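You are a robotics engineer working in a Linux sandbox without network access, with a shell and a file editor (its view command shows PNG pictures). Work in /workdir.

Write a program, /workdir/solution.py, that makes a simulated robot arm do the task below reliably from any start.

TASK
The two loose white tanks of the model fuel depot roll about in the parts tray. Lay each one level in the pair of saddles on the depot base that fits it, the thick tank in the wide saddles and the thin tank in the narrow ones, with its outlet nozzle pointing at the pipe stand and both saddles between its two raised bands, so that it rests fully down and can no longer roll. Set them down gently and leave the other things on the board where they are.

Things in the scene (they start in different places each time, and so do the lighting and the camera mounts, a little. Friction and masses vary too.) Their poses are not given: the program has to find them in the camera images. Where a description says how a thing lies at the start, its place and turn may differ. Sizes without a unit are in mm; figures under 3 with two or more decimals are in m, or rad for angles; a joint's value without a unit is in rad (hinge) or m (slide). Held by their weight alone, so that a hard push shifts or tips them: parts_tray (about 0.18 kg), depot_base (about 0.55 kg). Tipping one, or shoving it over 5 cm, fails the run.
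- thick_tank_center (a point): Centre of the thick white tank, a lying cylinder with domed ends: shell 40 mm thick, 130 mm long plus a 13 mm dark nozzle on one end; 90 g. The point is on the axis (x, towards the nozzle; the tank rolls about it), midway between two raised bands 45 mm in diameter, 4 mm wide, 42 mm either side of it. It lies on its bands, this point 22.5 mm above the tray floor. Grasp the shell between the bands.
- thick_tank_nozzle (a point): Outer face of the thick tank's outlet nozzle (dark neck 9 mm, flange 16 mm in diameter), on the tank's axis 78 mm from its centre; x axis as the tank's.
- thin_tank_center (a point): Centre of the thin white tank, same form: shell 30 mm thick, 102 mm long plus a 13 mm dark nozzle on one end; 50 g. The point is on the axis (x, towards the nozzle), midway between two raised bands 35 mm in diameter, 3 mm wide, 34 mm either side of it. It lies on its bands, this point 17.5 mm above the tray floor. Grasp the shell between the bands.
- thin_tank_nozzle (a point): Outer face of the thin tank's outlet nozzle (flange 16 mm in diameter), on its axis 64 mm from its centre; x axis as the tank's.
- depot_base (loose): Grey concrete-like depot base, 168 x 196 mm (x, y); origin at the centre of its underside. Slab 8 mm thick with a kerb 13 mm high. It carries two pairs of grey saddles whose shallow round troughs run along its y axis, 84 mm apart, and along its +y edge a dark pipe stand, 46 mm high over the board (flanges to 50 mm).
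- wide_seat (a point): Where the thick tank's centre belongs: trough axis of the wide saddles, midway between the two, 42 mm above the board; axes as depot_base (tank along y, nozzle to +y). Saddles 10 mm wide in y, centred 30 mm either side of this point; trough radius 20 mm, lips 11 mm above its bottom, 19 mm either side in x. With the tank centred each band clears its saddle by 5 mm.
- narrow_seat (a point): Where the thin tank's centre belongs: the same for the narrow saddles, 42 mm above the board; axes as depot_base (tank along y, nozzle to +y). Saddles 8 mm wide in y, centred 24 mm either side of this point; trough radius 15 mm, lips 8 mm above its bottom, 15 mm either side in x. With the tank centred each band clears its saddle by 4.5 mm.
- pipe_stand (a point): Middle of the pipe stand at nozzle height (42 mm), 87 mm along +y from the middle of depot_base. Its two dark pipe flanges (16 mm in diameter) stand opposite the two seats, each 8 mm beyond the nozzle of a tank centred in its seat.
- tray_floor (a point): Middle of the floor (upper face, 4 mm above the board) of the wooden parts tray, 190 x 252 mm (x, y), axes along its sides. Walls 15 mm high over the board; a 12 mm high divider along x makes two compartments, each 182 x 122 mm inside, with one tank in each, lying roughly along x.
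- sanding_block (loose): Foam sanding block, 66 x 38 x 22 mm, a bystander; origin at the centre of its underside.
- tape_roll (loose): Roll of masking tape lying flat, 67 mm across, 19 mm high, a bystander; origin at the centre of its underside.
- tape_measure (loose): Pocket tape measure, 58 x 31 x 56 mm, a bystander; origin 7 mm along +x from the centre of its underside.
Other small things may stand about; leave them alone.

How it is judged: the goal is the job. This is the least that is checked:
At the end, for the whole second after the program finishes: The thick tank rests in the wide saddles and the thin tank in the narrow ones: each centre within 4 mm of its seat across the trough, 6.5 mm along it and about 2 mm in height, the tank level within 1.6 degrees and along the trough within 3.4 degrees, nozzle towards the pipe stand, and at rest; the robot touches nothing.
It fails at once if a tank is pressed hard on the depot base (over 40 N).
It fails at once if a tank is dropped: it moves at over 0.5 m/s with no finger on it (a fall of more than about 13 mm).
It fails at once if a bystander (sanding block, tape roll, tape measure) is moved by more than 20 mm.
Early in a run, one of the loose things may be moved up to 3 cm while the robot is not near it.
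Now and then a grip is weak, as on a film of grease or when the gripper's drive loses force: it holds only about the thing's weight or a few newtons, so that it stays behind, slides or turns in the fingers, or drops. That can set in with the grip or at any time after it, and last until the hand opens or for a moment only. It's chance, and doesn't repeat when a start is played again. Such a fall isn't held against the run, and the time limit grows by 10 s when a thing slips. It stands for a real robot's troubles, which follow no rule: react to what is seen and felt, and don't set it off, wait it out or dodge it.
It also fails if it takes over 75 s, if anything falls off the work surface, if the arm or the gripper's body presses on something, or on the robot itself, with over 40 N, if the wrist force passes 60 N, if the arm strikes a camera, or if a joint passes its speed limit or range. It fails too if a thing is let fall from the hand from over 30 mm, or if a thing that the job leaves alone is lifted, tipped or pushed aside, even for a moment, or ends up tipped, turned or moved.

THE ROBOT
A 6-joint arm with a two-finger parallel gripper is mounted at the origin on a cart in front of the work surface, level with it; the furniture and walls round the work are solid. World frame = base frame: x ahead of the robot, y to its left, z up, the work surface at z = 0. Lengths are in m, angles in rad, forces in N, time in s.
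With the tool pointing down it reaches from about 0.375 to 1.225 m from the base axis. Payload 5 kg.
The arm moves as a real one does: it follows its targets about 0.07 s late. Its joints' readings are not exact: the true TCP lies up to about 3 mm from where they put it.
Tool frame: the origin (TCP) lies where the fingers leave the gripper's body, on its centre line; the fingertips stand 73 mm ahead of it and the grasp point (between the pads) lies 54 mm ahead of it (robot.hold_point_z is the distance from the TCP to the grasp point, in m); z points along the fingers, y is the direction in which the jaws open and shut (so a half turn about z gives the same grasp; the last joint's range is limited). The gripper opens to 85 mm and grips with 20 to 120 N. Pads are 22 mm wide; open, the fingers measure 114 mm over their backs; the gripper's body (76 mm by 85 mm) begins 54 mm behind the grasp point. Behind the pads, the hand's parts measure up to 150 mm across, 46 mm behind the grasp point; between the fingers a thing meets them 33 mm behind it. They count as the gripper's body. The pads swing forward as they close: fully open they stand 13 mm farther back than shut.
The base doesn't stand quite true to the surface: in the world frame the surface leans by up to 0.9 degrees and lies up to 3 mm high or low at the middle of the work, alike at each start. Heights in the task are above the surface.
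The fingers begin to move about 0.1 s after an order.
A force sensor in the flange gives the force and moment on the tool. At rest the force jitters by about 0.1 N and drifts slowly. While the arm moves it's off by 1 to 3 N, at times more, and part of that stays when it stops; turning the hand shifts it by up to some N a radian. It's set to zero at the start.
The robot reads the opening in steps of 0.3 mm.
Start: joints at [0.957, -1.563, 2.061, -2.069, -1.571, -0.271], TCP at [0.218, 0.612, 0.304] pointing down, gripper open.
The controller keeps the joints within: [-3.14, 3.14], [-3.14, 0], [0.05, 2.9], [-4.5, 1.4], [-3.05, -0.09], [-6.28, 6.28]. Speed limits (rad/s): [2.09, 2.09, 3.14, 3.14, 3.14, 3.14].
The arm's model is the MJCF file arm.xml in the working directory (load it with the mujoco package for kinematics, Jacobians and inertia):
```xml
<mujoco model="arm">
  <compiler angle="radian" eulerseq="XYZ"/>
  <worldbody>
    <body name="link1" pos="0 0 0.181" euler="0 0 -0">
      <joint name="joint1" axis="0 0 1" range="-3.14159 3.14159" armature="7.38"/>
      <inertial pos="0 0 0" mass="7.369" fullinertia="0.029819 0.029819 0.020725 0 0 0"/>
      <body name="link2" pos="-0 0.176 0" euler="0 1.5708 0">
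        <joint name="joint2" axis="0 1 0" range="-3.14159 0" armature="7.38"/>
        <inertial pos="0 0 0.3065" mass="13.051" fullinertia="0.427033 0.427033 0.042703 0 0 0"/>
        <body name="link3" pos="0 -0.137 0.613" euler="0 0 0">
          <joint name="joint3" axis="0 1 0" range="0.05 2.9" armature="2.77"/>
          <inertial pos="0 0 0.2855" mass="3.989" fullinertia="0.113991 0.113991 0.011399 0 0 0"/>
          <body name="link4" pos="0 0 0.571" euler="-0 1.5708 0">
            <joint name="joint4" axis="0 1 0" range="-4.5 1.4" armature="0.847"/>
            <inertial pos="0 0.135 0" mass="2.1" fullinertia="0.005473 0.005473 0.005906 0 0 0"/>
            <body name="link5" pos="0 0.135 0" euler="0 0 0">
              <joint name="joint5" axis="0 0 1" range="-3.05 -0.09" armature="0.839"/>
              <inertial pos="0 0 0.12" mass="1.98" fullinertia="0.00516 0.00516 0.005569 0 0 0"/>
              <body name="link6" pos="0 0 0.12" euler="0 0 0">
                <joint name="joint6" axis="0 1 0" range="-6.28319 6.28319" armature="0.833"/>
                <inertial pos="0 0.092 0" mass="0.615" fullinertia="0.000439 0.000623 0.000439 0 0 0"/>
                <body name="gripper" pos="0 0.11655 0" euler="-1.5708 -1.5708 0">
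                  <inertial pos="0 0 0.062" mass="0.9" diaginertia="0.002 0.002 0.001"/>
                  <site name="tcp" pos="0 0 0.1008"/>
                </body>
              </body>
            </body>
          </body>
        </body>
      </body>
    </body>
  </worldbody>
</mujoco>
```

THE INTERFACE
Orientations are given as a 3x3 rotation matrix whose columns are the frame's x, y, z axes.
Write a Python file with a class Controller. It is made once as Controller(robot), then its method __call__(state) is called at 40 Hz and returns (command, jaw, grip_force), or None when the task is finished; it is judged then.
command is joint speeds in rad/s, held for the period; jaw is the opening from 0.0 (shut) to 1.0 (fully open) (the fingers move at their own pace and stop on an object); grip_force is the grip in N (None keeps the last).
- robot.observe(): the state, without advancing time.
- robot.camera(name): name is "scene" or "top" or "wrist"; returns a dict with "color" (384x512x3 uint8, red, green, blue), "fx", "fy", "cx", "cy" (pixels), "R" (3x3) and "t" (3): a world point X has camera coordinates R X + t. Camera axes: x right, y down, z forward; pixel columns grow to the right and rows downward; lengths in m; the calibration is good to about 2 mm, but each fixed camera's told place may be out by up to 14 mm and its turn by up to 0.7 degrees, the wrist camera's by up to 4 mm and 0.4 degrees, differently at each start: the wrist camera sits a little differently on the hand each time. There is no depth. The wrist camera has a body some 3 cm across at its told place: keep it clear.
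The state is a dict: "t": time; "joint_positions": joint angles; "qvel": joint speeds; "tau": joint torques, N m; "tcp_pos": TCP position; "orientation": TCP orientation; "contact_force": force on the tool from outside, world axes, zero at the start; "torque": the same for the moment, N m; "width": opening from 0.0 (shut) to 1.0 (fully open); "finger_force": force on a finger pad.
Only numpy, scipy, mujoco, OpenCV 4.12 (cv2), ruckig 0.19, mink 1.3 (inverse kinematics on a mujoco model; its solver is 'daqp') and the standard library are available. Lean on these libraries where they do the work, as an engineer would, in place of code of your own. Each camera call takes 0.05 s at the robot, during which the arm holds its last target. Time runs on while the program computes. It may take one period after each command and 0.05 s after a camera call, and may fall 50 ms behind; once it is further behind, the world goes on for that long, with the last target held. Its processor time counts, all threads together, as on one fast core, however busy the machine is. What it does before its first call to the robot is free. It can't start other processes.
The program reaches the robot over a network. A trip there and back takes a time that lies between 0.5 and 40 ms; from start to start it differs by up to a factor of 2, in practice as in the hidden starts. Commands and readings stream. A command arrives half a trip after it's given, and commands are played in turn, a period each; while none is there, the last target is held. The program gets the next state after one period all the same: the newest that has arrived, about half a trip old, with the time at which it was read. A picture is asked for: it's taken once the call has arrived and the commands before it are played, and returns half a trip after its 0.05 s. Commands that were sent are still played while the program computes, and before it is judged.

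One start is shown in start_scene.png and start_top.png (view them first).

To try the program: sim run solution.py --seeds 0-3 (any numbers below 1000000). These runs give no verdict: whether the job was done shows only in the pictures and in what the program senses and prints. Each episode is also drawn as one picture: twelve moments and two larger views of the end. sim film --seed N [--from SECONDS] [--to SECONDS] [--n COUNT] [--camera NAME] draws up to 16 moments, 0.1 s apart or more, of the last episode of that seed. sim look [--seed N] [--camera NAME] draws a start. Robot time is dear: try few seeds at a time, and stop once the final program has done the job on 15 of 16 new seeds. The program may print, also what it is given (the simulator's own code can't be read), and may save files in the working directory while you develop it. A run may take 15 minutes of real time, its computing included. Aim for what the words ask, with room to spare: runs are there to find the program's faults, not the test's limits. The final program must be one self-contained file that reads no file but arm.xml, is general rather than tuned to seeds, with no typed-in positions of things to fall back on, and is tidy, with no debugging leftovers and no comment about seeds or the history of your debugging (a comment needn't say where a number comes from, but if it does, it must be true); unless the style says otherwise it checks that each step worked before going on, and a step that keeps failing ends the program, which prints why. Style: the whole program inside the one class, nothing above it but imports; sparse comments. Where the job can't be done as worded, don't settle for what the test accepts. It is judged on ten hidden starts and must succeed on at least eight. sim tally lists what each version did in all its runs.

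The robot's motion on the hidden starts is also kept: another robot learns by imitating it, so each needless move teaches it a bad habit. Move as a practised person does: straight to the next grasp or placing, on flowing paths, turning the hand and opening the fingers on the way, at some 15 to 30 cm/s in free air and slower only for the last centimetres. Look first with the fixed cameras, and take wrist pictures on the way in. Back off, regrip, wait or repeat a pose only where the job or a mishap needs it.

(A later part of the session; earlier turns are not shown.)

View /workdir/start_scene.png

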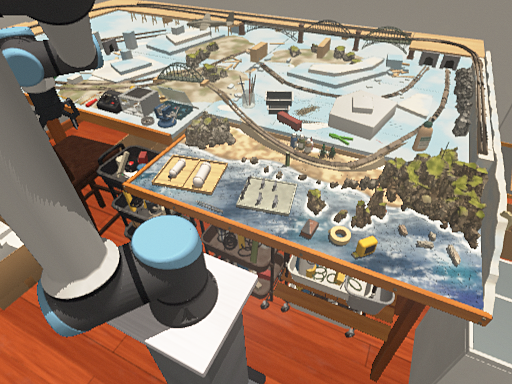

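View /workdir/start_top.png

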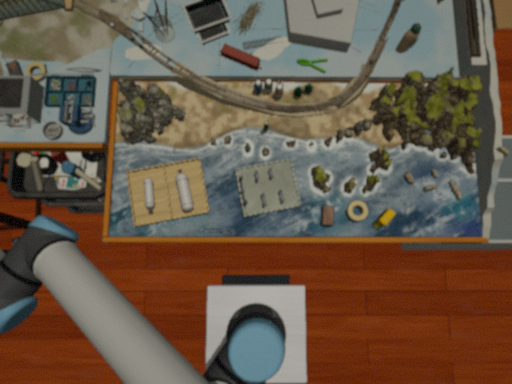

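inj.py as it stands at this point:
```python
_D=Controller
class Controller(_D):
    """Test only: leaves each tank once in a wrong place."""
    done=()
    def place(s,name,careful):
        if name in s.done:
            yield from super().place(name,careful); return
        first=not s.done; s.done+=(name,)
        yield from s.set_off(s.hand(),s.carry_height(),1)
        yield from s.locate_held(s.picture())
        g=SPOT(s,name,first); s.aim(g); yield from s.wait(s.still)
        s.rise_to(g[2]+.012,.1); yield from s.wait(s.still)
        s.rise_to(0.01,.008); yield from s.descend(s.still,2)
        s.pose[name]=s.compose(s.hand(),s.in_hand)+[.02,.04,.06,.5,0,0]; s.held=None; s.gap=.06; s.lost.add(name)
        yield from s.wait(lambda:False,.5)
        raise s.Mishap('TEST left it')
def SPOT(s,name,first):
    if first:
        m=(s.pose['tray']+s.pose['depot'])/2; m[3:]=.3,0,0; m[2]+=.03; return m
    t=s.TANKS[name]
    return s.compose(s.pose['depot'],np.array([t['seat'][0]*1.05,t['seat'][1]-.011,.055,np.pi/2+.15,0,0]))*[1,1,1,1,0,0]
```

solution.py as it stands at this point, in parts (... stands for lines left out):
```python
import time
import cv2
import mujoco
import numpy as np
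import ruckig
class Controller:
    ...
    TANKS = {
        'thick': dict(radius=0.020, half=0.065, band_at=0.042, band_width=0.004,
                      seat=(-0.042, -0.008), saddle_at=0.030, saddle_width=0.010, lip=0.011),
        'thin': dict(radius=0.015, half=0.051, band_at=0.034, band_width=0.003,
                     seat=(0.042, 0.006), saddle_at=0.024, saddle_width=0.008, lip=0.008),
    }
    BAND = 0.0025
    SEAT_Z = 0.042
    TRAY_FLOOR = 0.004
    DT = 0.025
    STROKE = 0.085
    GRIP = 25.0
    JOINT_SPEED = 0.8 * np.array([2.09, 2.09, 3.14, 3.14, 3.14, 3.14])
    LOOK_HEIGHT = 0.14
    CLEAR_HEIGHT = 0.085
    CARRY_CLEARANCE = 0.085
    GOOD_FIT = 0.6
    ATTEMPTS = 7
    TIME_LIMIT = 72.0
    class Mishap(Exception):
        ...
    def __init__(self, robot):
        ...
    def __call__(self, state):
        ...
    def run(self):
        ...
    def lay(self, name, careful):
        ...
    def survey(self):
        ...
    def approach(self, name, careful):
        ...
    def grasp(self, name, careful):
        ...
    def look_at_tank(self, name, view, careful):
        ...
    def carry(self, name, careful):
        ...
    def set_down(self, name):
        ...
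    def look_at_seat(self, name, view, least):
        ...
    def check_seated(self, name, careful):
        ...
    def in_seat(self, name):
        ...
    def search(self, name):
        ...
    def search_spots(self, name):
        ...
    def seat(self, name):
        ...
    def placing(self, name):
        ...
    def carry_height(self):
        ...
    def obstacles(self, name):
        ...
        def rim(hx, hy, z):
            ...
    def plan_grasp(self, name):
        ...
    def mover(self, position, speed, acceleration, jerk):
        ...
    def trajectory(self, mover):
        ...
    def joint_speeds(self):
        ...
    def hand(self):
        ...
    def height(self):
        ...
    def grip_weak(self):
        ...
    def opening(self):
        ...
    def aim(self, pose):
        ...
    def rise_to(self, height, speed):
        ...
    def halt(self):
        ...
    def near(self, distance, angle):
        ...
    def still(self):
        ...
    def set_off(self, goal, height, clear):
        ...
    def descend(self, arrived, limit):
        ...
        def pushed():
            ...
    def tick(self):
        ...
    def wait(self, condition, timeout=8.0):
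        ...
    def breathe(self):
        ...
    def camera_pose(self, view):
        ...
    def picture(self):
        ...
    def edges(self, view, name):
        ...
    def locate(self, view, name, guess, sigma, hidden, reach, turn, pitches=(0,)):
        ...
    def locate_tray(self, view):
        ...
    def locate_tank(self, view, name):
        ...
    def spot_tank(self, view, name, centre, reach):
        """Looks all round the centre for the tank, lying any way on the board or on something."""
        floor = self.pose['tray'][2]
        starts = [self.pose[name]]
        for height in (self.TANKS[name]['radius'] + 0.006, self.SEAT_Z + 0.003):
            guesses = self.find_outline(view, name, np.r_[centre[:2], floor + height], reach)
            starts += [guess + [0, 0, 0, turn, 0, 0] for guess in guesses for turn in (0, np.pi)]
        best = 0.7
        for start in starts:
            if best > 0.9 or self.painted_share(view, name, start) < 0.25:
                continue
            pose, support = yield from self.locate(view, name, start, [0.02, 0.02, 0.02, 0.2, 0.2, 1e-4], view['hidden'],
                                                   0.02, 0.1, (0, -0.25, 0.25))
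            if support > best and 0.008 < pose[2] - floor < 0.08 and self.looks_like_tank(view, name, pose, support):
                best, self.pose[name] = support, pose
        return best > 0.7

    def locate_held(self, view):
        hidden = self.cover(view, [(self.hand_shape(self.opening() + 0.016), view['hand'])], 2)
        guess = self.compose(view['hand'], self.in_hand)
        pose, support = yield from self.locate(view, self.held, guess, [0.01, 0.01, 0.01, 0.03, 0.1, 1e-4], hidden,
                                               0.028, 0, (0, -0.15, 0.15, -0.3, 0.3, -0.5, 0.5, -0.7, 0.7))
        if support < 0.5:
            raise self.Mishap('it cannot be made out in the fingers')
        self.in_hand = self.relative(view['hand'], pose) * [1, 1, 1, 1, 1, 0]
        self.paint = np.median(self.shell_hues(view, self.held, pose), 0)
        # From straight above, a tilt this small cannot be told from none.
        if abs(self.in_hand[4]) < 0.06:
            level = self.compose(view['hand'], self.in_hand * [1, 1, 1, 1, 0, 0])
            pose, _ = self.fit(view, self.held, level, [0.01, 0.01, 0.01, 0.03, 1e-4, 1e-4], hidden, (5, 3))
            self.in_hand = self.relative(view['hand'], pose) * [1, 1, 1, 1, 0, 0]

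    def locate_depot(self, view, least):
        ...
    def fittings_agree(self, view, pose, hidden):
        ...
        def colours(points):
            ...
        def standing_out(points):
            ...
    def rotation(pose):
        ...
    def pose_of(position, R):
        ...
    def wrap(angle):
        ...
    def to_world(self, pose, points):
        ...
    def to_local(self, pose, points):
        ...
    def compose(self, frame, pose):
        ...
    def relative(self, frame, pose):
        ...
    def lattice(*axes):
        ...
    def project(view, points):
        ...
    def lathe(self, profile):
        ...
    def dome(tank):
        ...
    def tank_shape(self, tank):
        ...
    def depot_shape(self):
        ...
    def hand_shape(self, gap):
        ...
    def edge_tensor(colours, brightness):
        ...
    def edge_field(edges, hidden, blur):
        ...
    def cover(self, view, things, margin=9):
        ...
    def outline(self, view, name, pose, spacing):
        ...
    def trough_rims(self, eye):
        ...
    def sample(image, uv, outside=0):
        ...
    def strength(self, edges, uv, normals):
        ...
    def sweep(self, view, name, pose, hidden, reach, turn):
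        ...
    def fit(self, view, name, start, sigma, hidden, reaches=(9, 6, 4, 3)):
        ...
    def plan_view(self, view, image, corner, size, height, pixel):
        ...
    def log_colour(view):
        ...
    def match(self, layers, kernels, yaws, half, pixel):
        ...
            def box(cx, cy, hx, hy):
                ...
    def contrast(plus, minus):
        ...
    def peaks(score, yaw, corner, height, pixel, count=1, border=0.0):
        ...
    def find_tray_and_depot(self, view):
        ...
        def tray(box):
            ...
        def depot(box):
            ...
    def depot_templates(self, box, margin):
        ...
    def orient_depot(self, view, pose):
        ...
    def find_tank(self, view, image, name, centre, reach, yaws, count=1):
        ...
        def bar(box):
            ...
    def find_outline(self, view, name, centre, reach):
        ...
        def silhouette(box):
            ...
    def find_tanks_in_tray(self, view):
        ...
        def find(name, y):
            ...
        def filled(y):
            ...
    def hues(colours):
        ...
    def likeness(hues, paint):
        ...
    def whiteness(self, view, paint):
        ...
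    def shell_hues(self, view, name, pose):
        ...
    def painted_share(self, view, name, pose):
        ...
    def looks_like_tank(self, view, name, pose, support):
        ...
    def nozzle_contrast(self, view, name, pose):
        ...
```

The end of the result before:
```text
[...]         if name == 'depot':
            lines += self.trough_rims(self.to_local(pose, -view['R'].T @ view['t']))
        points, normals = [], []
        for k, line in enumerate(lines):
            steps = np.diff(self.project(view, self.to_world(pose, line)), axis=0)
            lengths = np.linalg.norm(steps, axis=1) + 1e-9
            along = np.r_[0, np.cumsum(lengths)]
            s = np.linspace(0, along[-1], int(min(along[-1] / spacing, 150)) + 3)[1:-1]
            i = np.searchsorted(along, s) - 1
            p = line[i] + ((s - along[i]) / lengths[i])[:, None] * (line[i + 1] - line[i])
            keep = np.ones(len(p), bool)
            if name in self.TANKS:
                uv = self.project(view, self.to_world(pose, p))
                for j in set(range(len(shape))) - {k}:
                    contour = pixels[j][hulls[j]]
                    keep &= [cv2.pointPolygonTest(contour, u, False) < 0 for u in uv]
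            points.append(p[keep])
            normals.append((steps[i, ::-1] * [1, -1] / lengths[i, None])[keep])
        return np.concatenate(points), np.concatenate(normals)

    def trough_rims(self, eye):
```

```bash
cd /workdir; python - <<'E'
s=open('solution.py').read()
i=s.index("        floor = self.pose['tray'][2]\n        starts"); j=s.index("    def locate_held")
s=s[:i]+'''        def starts():
            yield self.pose[name]
            for height in (self.TANKS[name]['radius'] + 0.006, self.SEAT_Z + 0.003):
                for guess in self.find_outline(view, name, np.r_[centre[:2], floor + height], reach):
                    yield from (guess, guess + [0, 0, 0, np.pi, 0, 0])

        floor, best = self.pose['tray'][2], 0.7
        for start in starts():
            if self.painted_share(view, name, start) < 0.25:
                continue
            pose, support = yield from self.locate(view, name, start, [0.02, 0.02, 0.02, 0.2, 0.2, 1e-4],
                                                   view['hidden'], 0.02, 0.1, (0, -0.25, 0.25))
            if support > best and 0.008 < pose[2] - floor < 0.08 and self.looks_like_tank(view, name, pose, support):
                best, self.pose[name] = support, pose
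            if best > 0.9:
                break
        return best > 0.7

'''+s[j:]
open('solution.py','w').write(s)
E
cat > inj2.py <<'E'
_D=Controller
class Controller(_D):
    """Test only."""
    done=()
    def carry(s,name,careful):
        if name in s.done:
            yield from super().carry(name,careful); return
        first=not s.done; s.done+=(name,)
        if first:   # tank stays behind
            s.held=None; s.gap=s.opening()+.008; yield from s.wait(lambda:False,.4)
            s.rise_to(s.height()+.04,.1); yield from s.wait(s.still); s.gap=0; s.held=name
            yield from super().carry(name,careful); return
        yield from s.set_off(s.hand(),s.carry_height(),1)
        yield from s.locate_held(s.picture())
        g=(s.pose['tray']+s.pose['depot'])/2; g[3:]=-.2,0,0; g[2]+=.03
        s.aim(g); yield from s.wait(s.still)
        s.rise_to(g[2]+.005,.1); yield from s.wait(s.still)
        s.rise_to(0.005,.008); yield from s.descend(s.still,2)
        s.pose[name]=s.compose(s.hand(),s.in_hand)+[0,.38,.06,0,0,0]; s.held=None; s.gap=.06; s.lost.add(name)
        yield from s.wait(lambda:False,.5)
        raise s.Mishap('TEST left it')
E
cat > inj3.py <<'E'
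_D=Controller
class Controller(_D):
    """Test only: grips tilted and off centre, unknown to the program."""
    def plan_grasp(s,name):
        g,gap=super().plan_grasp(name); k=1 if name=='thick' else -1
        g[:3]=s.to_world(g,[.006*k,0,.002]); g[4]=.3*k; return g,gap
    def grasp(s,name,c):
        yield from super().grasp(name,c); s.in_hand[[0,4]]=0
E
python mkdbg.py inj2.py; sim run dbg.py --seeds 4 2>&1 | cut -c1-130 | grep -v "q=0.[0-5]"; python mkdbg.py inj3.py; sim run dbg.py --seeds 108 2>&1 | cut -c1-130
```

```text
seed 4: ran (41.18 s, 3.68 s of it while the program computed)
  peaks (forces smoothed over 0.04 s; joint_speed as a share of its limit): {'wrist_N': 7.64, 'joint_speed': 0.53}
  printed:
    3.23-3.35 v0 z0.140 tray q=1.00 [483.5 -12.6  -0.  -64.8   0.   -0. ] 
    3.23-3.35 v0 z0.140 thin q=1.00 [ 487.1   57.    17.8 3163.2    2.8    0. ] noz 0.75
    3.55-3.55 v1 z0.120 thin q=1.00 [ 486.4   56.7   17.4 3163.2    9.7    0. ] noz 0.67
    6.0 s, thin tank: it slipped from the fingers
    6.56-6.66 v2 z0.160 thin q=1.00 [  486.8    55.9    16.  -3116.3    36.7    -0.1] noz 0.63
    6.66-6.66 v3 z0.160 thin q=1.00 [  486.8    55.9    16.4 -3116.     34.     -0.1] noz 0.63
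    10.31-10.31 v4 z0.100 thin* q=0.98 [ 1.3  0.3 -6.3  3.2 12.7 -0. ] noz 0.69
    11.76-11.76 v5 z0.109 thin* q=0.96 [ 1.3  0.2 -6.3  3.3 14.4 -0. ] noz 0.61
    11.76-11.91 v5 z0.109 depot q=0.84 [501.  351.5  -5.1  52.3   0.7  -1.9] 
    12.36-12.36 v6 z0.081 thin* q=0.92 [ 1.4  0.2 -6.5  3.1  6.6 -0. ] noz 0.59
    12.36-12.36 v6 z0.081 depot q=0.85 [501.5 351.3  -5.1  51.4   0.9  -2.7] 
    13.66 descend touched=True lim=2 -0.6
    14.13-14.13 v7 z0.055 depot q=0.82 [501.3 351.4  -4.8  52.    1.2  -3.7] 
    14.13-14.13 v7 z0.055 thin q=0.89 [-0.2 -0.2 -0.4 -1.3  6.9 -1.2] noz 0.60
    16.46-16.46 v8 z0.125 thick q=1.00 [ 470.2  -76.6   23.5 -115.9    7.9    0. ] noz 0.69
    18.27-18.27 v9 z0.097 thick* q=0.99 [-0.4  0.  -2.3  1.6 16.1  0. ] noz 0.77
    22.07 descend touched=True lim=2 -18.5
    22.6 s, thick tank: TEST left it
    26.99-29.21 v11 z0.300 thick q=0.63 [ 565.1  383.1   94.3 4755.1  357.9    0. ] noz 0.00
    31.43-31.43 v12 z0.220 thick q=0.98 [ 493.4  169.4   19.5 6082.1  -14.5    0. ] noz 0.33
    32.23-32.23 v13 z0.212 thick q=0.99 [ 493.4  169.3   19.5 6084.1  -11.1    0. ] noz 0.33
    36.10-36.10 v14 z0.094 thick* q=0.98 [-1.3  0.  -3.1  1.5 10.6  0. ] noz 0.41
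    37.88-37.88 v15 z0.078 thick* q=0.90 [-1.3  0.1 -3.2  1.4 17.8 -0. ] noz 0.62
    37.88-37.88 v15 z0.078 depot q=0.83 [501.3 352.3  -5.   52.6   1.1  -4.5] 
    38.98 descend touched=True lim=2 0.6
    39.46-39.46 v16 z0.053 depot q=0.80 [501.1 352.4  -4.7  51.9   1.1  -4.7] 
    39.46-39.46 v16 z0.053 thick q=0.96 [-0.1 -0.3  0.6  3.1  6.2 -1. ] noz 0.58
    39.46-39.46 v16 z0.053 thin q=0.94 [-0.4 -1.5 -3.1 -7.  -9.3 -1. ] noz 0.52
    Both tanks are seated.
    key 33818
seed 4 drawn, picture: /workdir/pics/film_24_4.png
1 run
seed 108: ran (16.49 s, 0.62 s of it while the program computed)
  peaks (forces smoothed over 0.04 s; joint_speed as a share of its limit): {'wrist_N': 4.93, 'joint_speed': 0.51}
  printed:
    2.05-2.18 v0 z0.140 tray q=0.99 [496.8 308.8  -2.8 227.5  -0.   -0. ] 
    2.05-2.18 v0 z0.140 thick q=0.99 [481.8 373.9  23.5 192.8   9.2   0. ] noz 0.53
    2.53-2.53 v1 z0.111 thick q=1.00 [481.2 374.3  23.3 196.4  14.5   0. ] noz 0.76
    3.96-4.08 v2 z0.052 thick* q=0.90 [  -5.3    0.5   -5.3   -0.5 -277.7    0.1] noz 0.44
    5.66-5.66 v3 z0.121 thick* q=0.91 [  -5.2    0.6   -5.6   -0.6 -290.6    0. ] noz 0.33
    5.66-5.83 v3 z0.121 depot q=0.93 [449.    0.9  -2.   53.9   0.8  -1.6] 
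    6.58-6.58 v4 z0.081 thick* q=0.90 [  -5.1    0.6   -5.5   -0.4 -288.2   -0.1] noz 0.27
    6.58-6.58 v4 z0.081 depot q=0.80 [448.6   1.3  -1.4  50.4   2.1  -2.6] 
    7.58 descend touched=True lim=2 1.1
    8.06-8.06 v5 z0.058 depot q=0.80 [448.6   1.2  -1.2  51.9   3.   -5.3] 
    8.06-8.06 v5 z0.058 thick q=0.97 [ 0.3 -0.1  0.8  1.1  7.5 -3.1] noz 0.56
    9.63-9.63 v6 z0.122 thin q=1.00 [ 496.   238.6   17.2 3453.4   -0.7    0. ] noz 0.67
    11.17-11.17 v7 z0.051 thin* q=0.93 [  3.1   0.8 -12.  -11.7 223.   -3.5] noz 0.36
    12.97-12.97 v8 z0.090 thin* q=0.95 [  3.2   0.7 -12.  -11.5 252.6   0. ] noz 0.57
    12.97-12.97 v8 z0.090 depot q=0.83 [449.    2.1  -3.2  51.4   3.   -5.6] 
    14.29 descend touched=True lim=2 -0.4
    14.77-14.77 v9 z0.061 depot q=0.77 [448.7   2.2  -3.2  51.3   3.   -5.6] 
    14.77-14.77 v9 z0.061 thin q=0.94 [-0.7 -0.1  0.1  0.4  3.  -0.1] noz 0.57
    Both tanks are seated.
    key 71139
seed 108 drawn, picture: /workdir/pics/film_25_108.png
1 run
```

```bash
cd /workdir; awk 'length>120{print FNR}' solution.py; sim run solution.py --seeds 2000-2015 > f1.txt 2>&1; grep -v "printed:" f1.txt | sed 's/peaks.*limit): //'
```

```text
seed 2000: ran (17.99 s, 0.64 s of it while the program computed)
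  {'wrist_N': 8.25, 'joint_speed': 0.29}
    Both tanks are seated.
seed 2001: ran (20.02 s, 0.67 s of it while the program computed)
  {'wrist_N': 6.38, 'joint_speed': 0.56}
    6.8 s, thin tank: the depot cannot be made out
    Both tanks are seated.
seed 2002: ran (15.88 s, 0.66 s of it while the program computed)
  {'wrist_N': 5.67, 'joint_speed': 0.43}
    Both tanks are seated.
seed 2003: ran (16.7 s, 0.63 s of it while the program computed)
  {'wrist_N': 6.03, 'joint_speed': 0.51}
    Both tanks are seated.
seed 2004: ran (17.82 s, 0.68 s of it while the program computed)
  {'wrist_N': 4.81, 'joint_speed': 0.53}
    Both tanks are seated.
seed 2005: ran (15.55 s, 0.62 s of it while the program computed)
  {'wrist_N': 5.45, 'joint_speed': 0.72}
    Both tanks are seated.
seed 2006: ran (16.83 s, 0.67 s of it while the program computed)
  {'wrist_N': 7.52, 'joint_speed': 0.72}
    Both tanks are seated.
seed 2007: ran (17.65 s, 0.7 s of it while the program computed)
  {'wrist_N': 5.64, 'joint_speed': 0.46}
    Both tanks are seated.
seed 2008: ran (15.72 s, 0.65 s of it while the program computed)
  {'wrist_N': 6.72, 'joint_speed': 0.74}
    Both tanks are seated.
seed 2009: ran (16.67 s, 0.65 s of it while the program computed)
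  {'wrist_N': 8.53, 'joint_speed': 0.71}
    Both tanks are seated.
seed 2010: ran (16.01 s, 0.64 s of it while the program computed)
  {'wrist_N': 4.04, 'joint_speed': 0.74}
    Both tanks are seated.
seed 2011: ran (18.12 s, 0.65 s of it while the program computed)
  {'wrist_N': 3.7, 'joint_speed': 0.56}
    Both tanks are seated.
seed 2012: ran (16.44 s, 0.67 s of it while the program computed)
  {'wrist_N': 4.24, 'joint_speed': 0.42}
    Both tanks are seated.
seed 2013: ran (16.44 s, 0.67 s of it while the program computed)
  {'wrist_N': 9.02, 'joint_speed': 0.73}
    Both tanks are seated.
seed 2014: ran (16.79 s, 0.68 s of it while the program computed)
  {'wrist_N': 10.1, 'joint_speed': 0.49}
    Both tanks are seated.
seed 2015: ran (16.3 s, 0.72 s of it while the program computed)
  {'wrist_N': 5.48, 'joint_speed': 0.75}
    Both tanks are seated.
seed 2000 drawn, picture: /workdir/pics/film_41_2000.png
seed 2001 drawn, picture: /workdir/pics/film_41_2001.png
seed 2002 drawn, picture: /workdir/pics/film_41_2002.png
seed 2003 drawn, picture: /workdir/pics/film_41_2003.png
seed 2004 drawn, picture: /workdir/pics/film_41_2004.png
seed 2005 drawn, picture: /workdir/pics/film_41_2005.png
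seed 2006 drawn, picture: /workdir/pics/film_41_2006.png
seed 2007 drawn, picture: /workdir/pics/film_41_2007.png
seed 2008 drawn, picture: /workdir/pics/film_41_2008.png
seed 2009 drawn, picture: /workdir/pics/film_41_2009.png
seed 2010 drawn, picture: /workdir/pics/film_41_2010.png
seed 2011 drawn, picture: /workdir/pics/film_41_2011.png
seed 2012 drawn, picture: /workdir/pics/film_41_2012.png
seed 2013 drawn, picture: /workdir/pics/film_41_2013.png
seed 2014 drawn, picture: /workdir/pics/film_41_2014.png
seed 2015 drawn, picture: /workdir/pics/film_41_2015.png
16 run
```

```bash
cd /workdir; python -c "
import cv2,numpy as np
ims=[cv2.imread(f'pics/film_41_{s}.png') for s in range(2000,2016)]
a=[cv2.resize(i[675:,:600],(480,360),interpolation=cv2.INTER_AREA) for i in ims]
cv2.imwrite('m.png',np.vstack([np.hstack(a[i:i+4]) for i in range(0,16,4)]))
a=[i[820:980,700:1160] for i in ims]
cv2.imwrite('m2.png',np.vstack([np.hstack(a[i:i+4]) for i in range(0,16,4)]))"; sim film --seed 2001 --from 5.6 --to 9.6 --n 12 --camera wrist; sim tally solution.py
```

View /workdir/m.png

View /workdir/m2.png

```text
picture: /workdir/pics/part_0_2001.png
version 1, probe0.py: 2 runs, on seeds 1-2; peak wrist force 0 N, highest fall 0 mm, largest shift of a thing to be left alone 0 mm
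version 2, probe1.py: 2 runs, on seeds 1,23; peak wrist force 4 N, highest fall 0 mm, largest shift of a thing to be left alone 0 mm
version 3, dbg.py: 1 runs, on seeds 1; peak wrist force 4 N, highest fall 0 mm, largest shift of a thing to be left alone 0 mm
version 4, dbg.py: 2 runs, on seeds 1-2; peak wrist force 18 N, highest fall 0 mm, largest shift of a thing to be left alone 0 mm
version 5, dbg.py: 4 runs, on seeds 11,20,23,51; peak wrist force 20 N, highest fall 0 mm, largest shift of a thing to be left alone 0 mm
version 6, dbg.py: 3 runs, on seeds 11,20,51; peak wrist force 10 N, highest fall 0 mm, largest shift of a thing to be left alone 0 mm
version 7, dbg.py: 1 runs, on seeds 4; peak wrist force 4 N, highest fall 2 mm, largest shift of a thing to be left alone 0 mm
version 8, dbg.py: 8 runs, on seeds 100-107; peak wrist force 13 N, highest fall 0 mm, largest shift of a thing to be left alone 0 mm
version 9, dbg.py: 1 runs, on seeds 4; peak wrist force 8 N, highest fall 0 mm, largest shift of a thing to be left alone 0 mm
version 10, dbg.py: 1 runs, on seeds 108; peak wrist force 5 N, highest fall 0 mm, largest shift of a thing to be left alone 0 mm
version 11, solution.py as it stands: 16 runs, on seeds 2000-2015; peak wrist force 10 N, highest fall 0 mm, largest shift of a thing to be left alone 0 mm
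```

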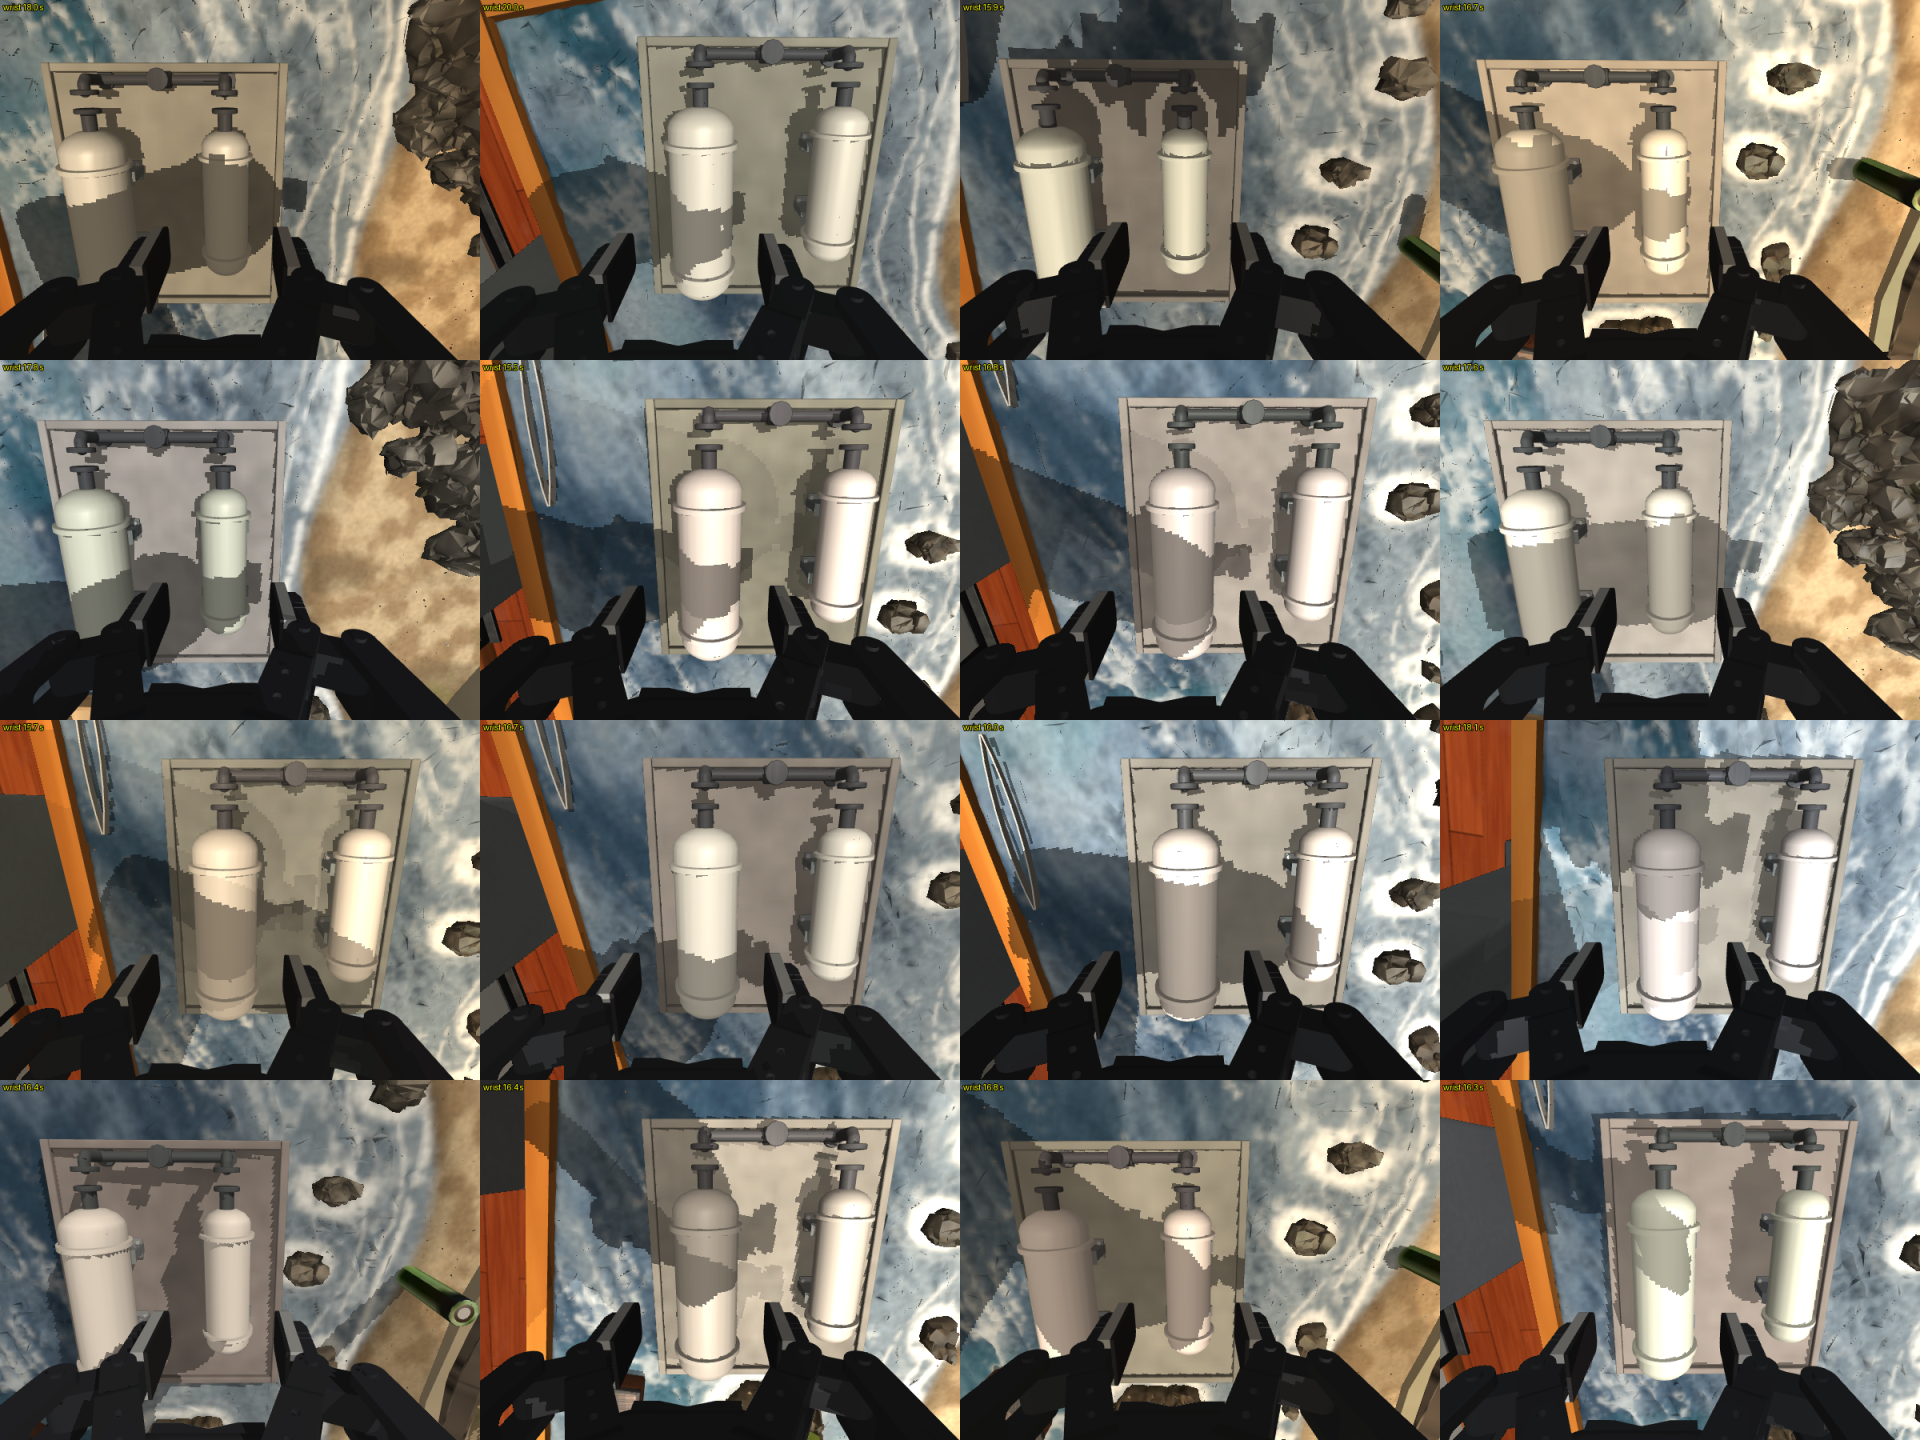

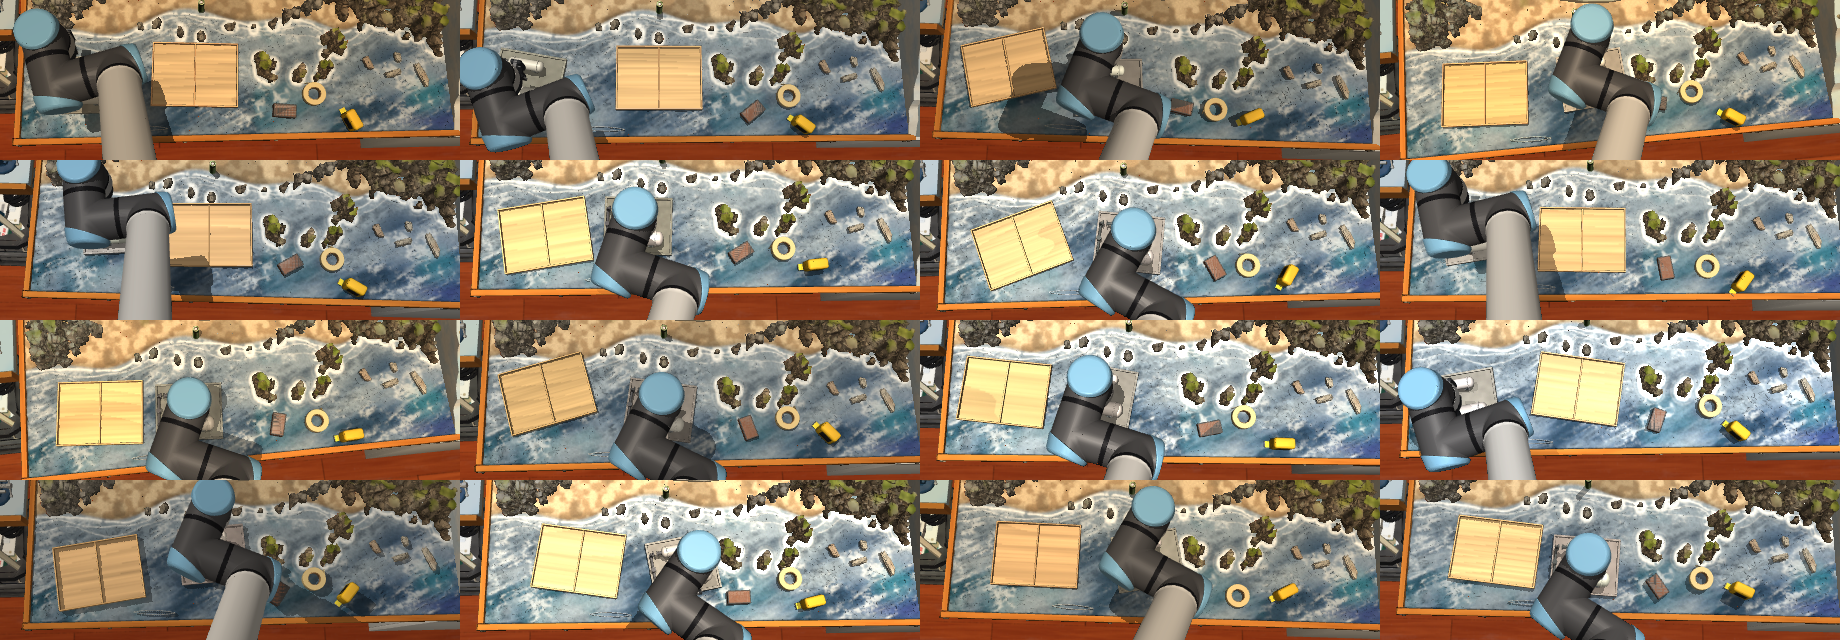

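View /workdir/pics/part_0_2001.png

```bash
cd /workdir; mkdir -p dev; mv t[0-9]*.py top.py vis.py probe*.py inj*.py dbg.py mkdbg.py show*.py solb.py m*.png b1.txt f1.txt d dev/; rm -rf __pycache__; ls; grep -nE "open\(|pickle|seed|print\(" solution.py; wc -l solution.py
```

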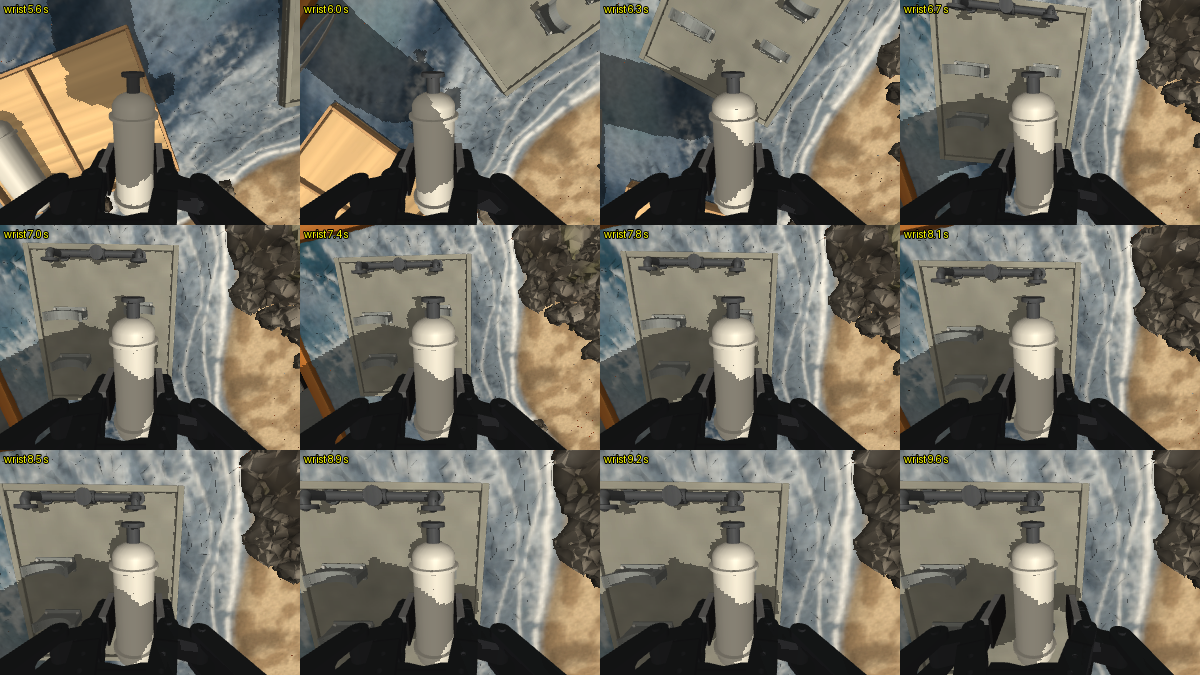

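```text
arm.xml
dev
pics
solution.py
start_scene.png
start_top.png
71:            print('Stopped: out of time.')
89:                print(f"{self.state['t']:.1f} s, {name} tank: {mishap}")
92:                print(f'Stopped: the {name} tank is not seated after {self.ATTEMPTS} attempts.')
95:        print('Both tanks are seated.')
945 solution.py
```

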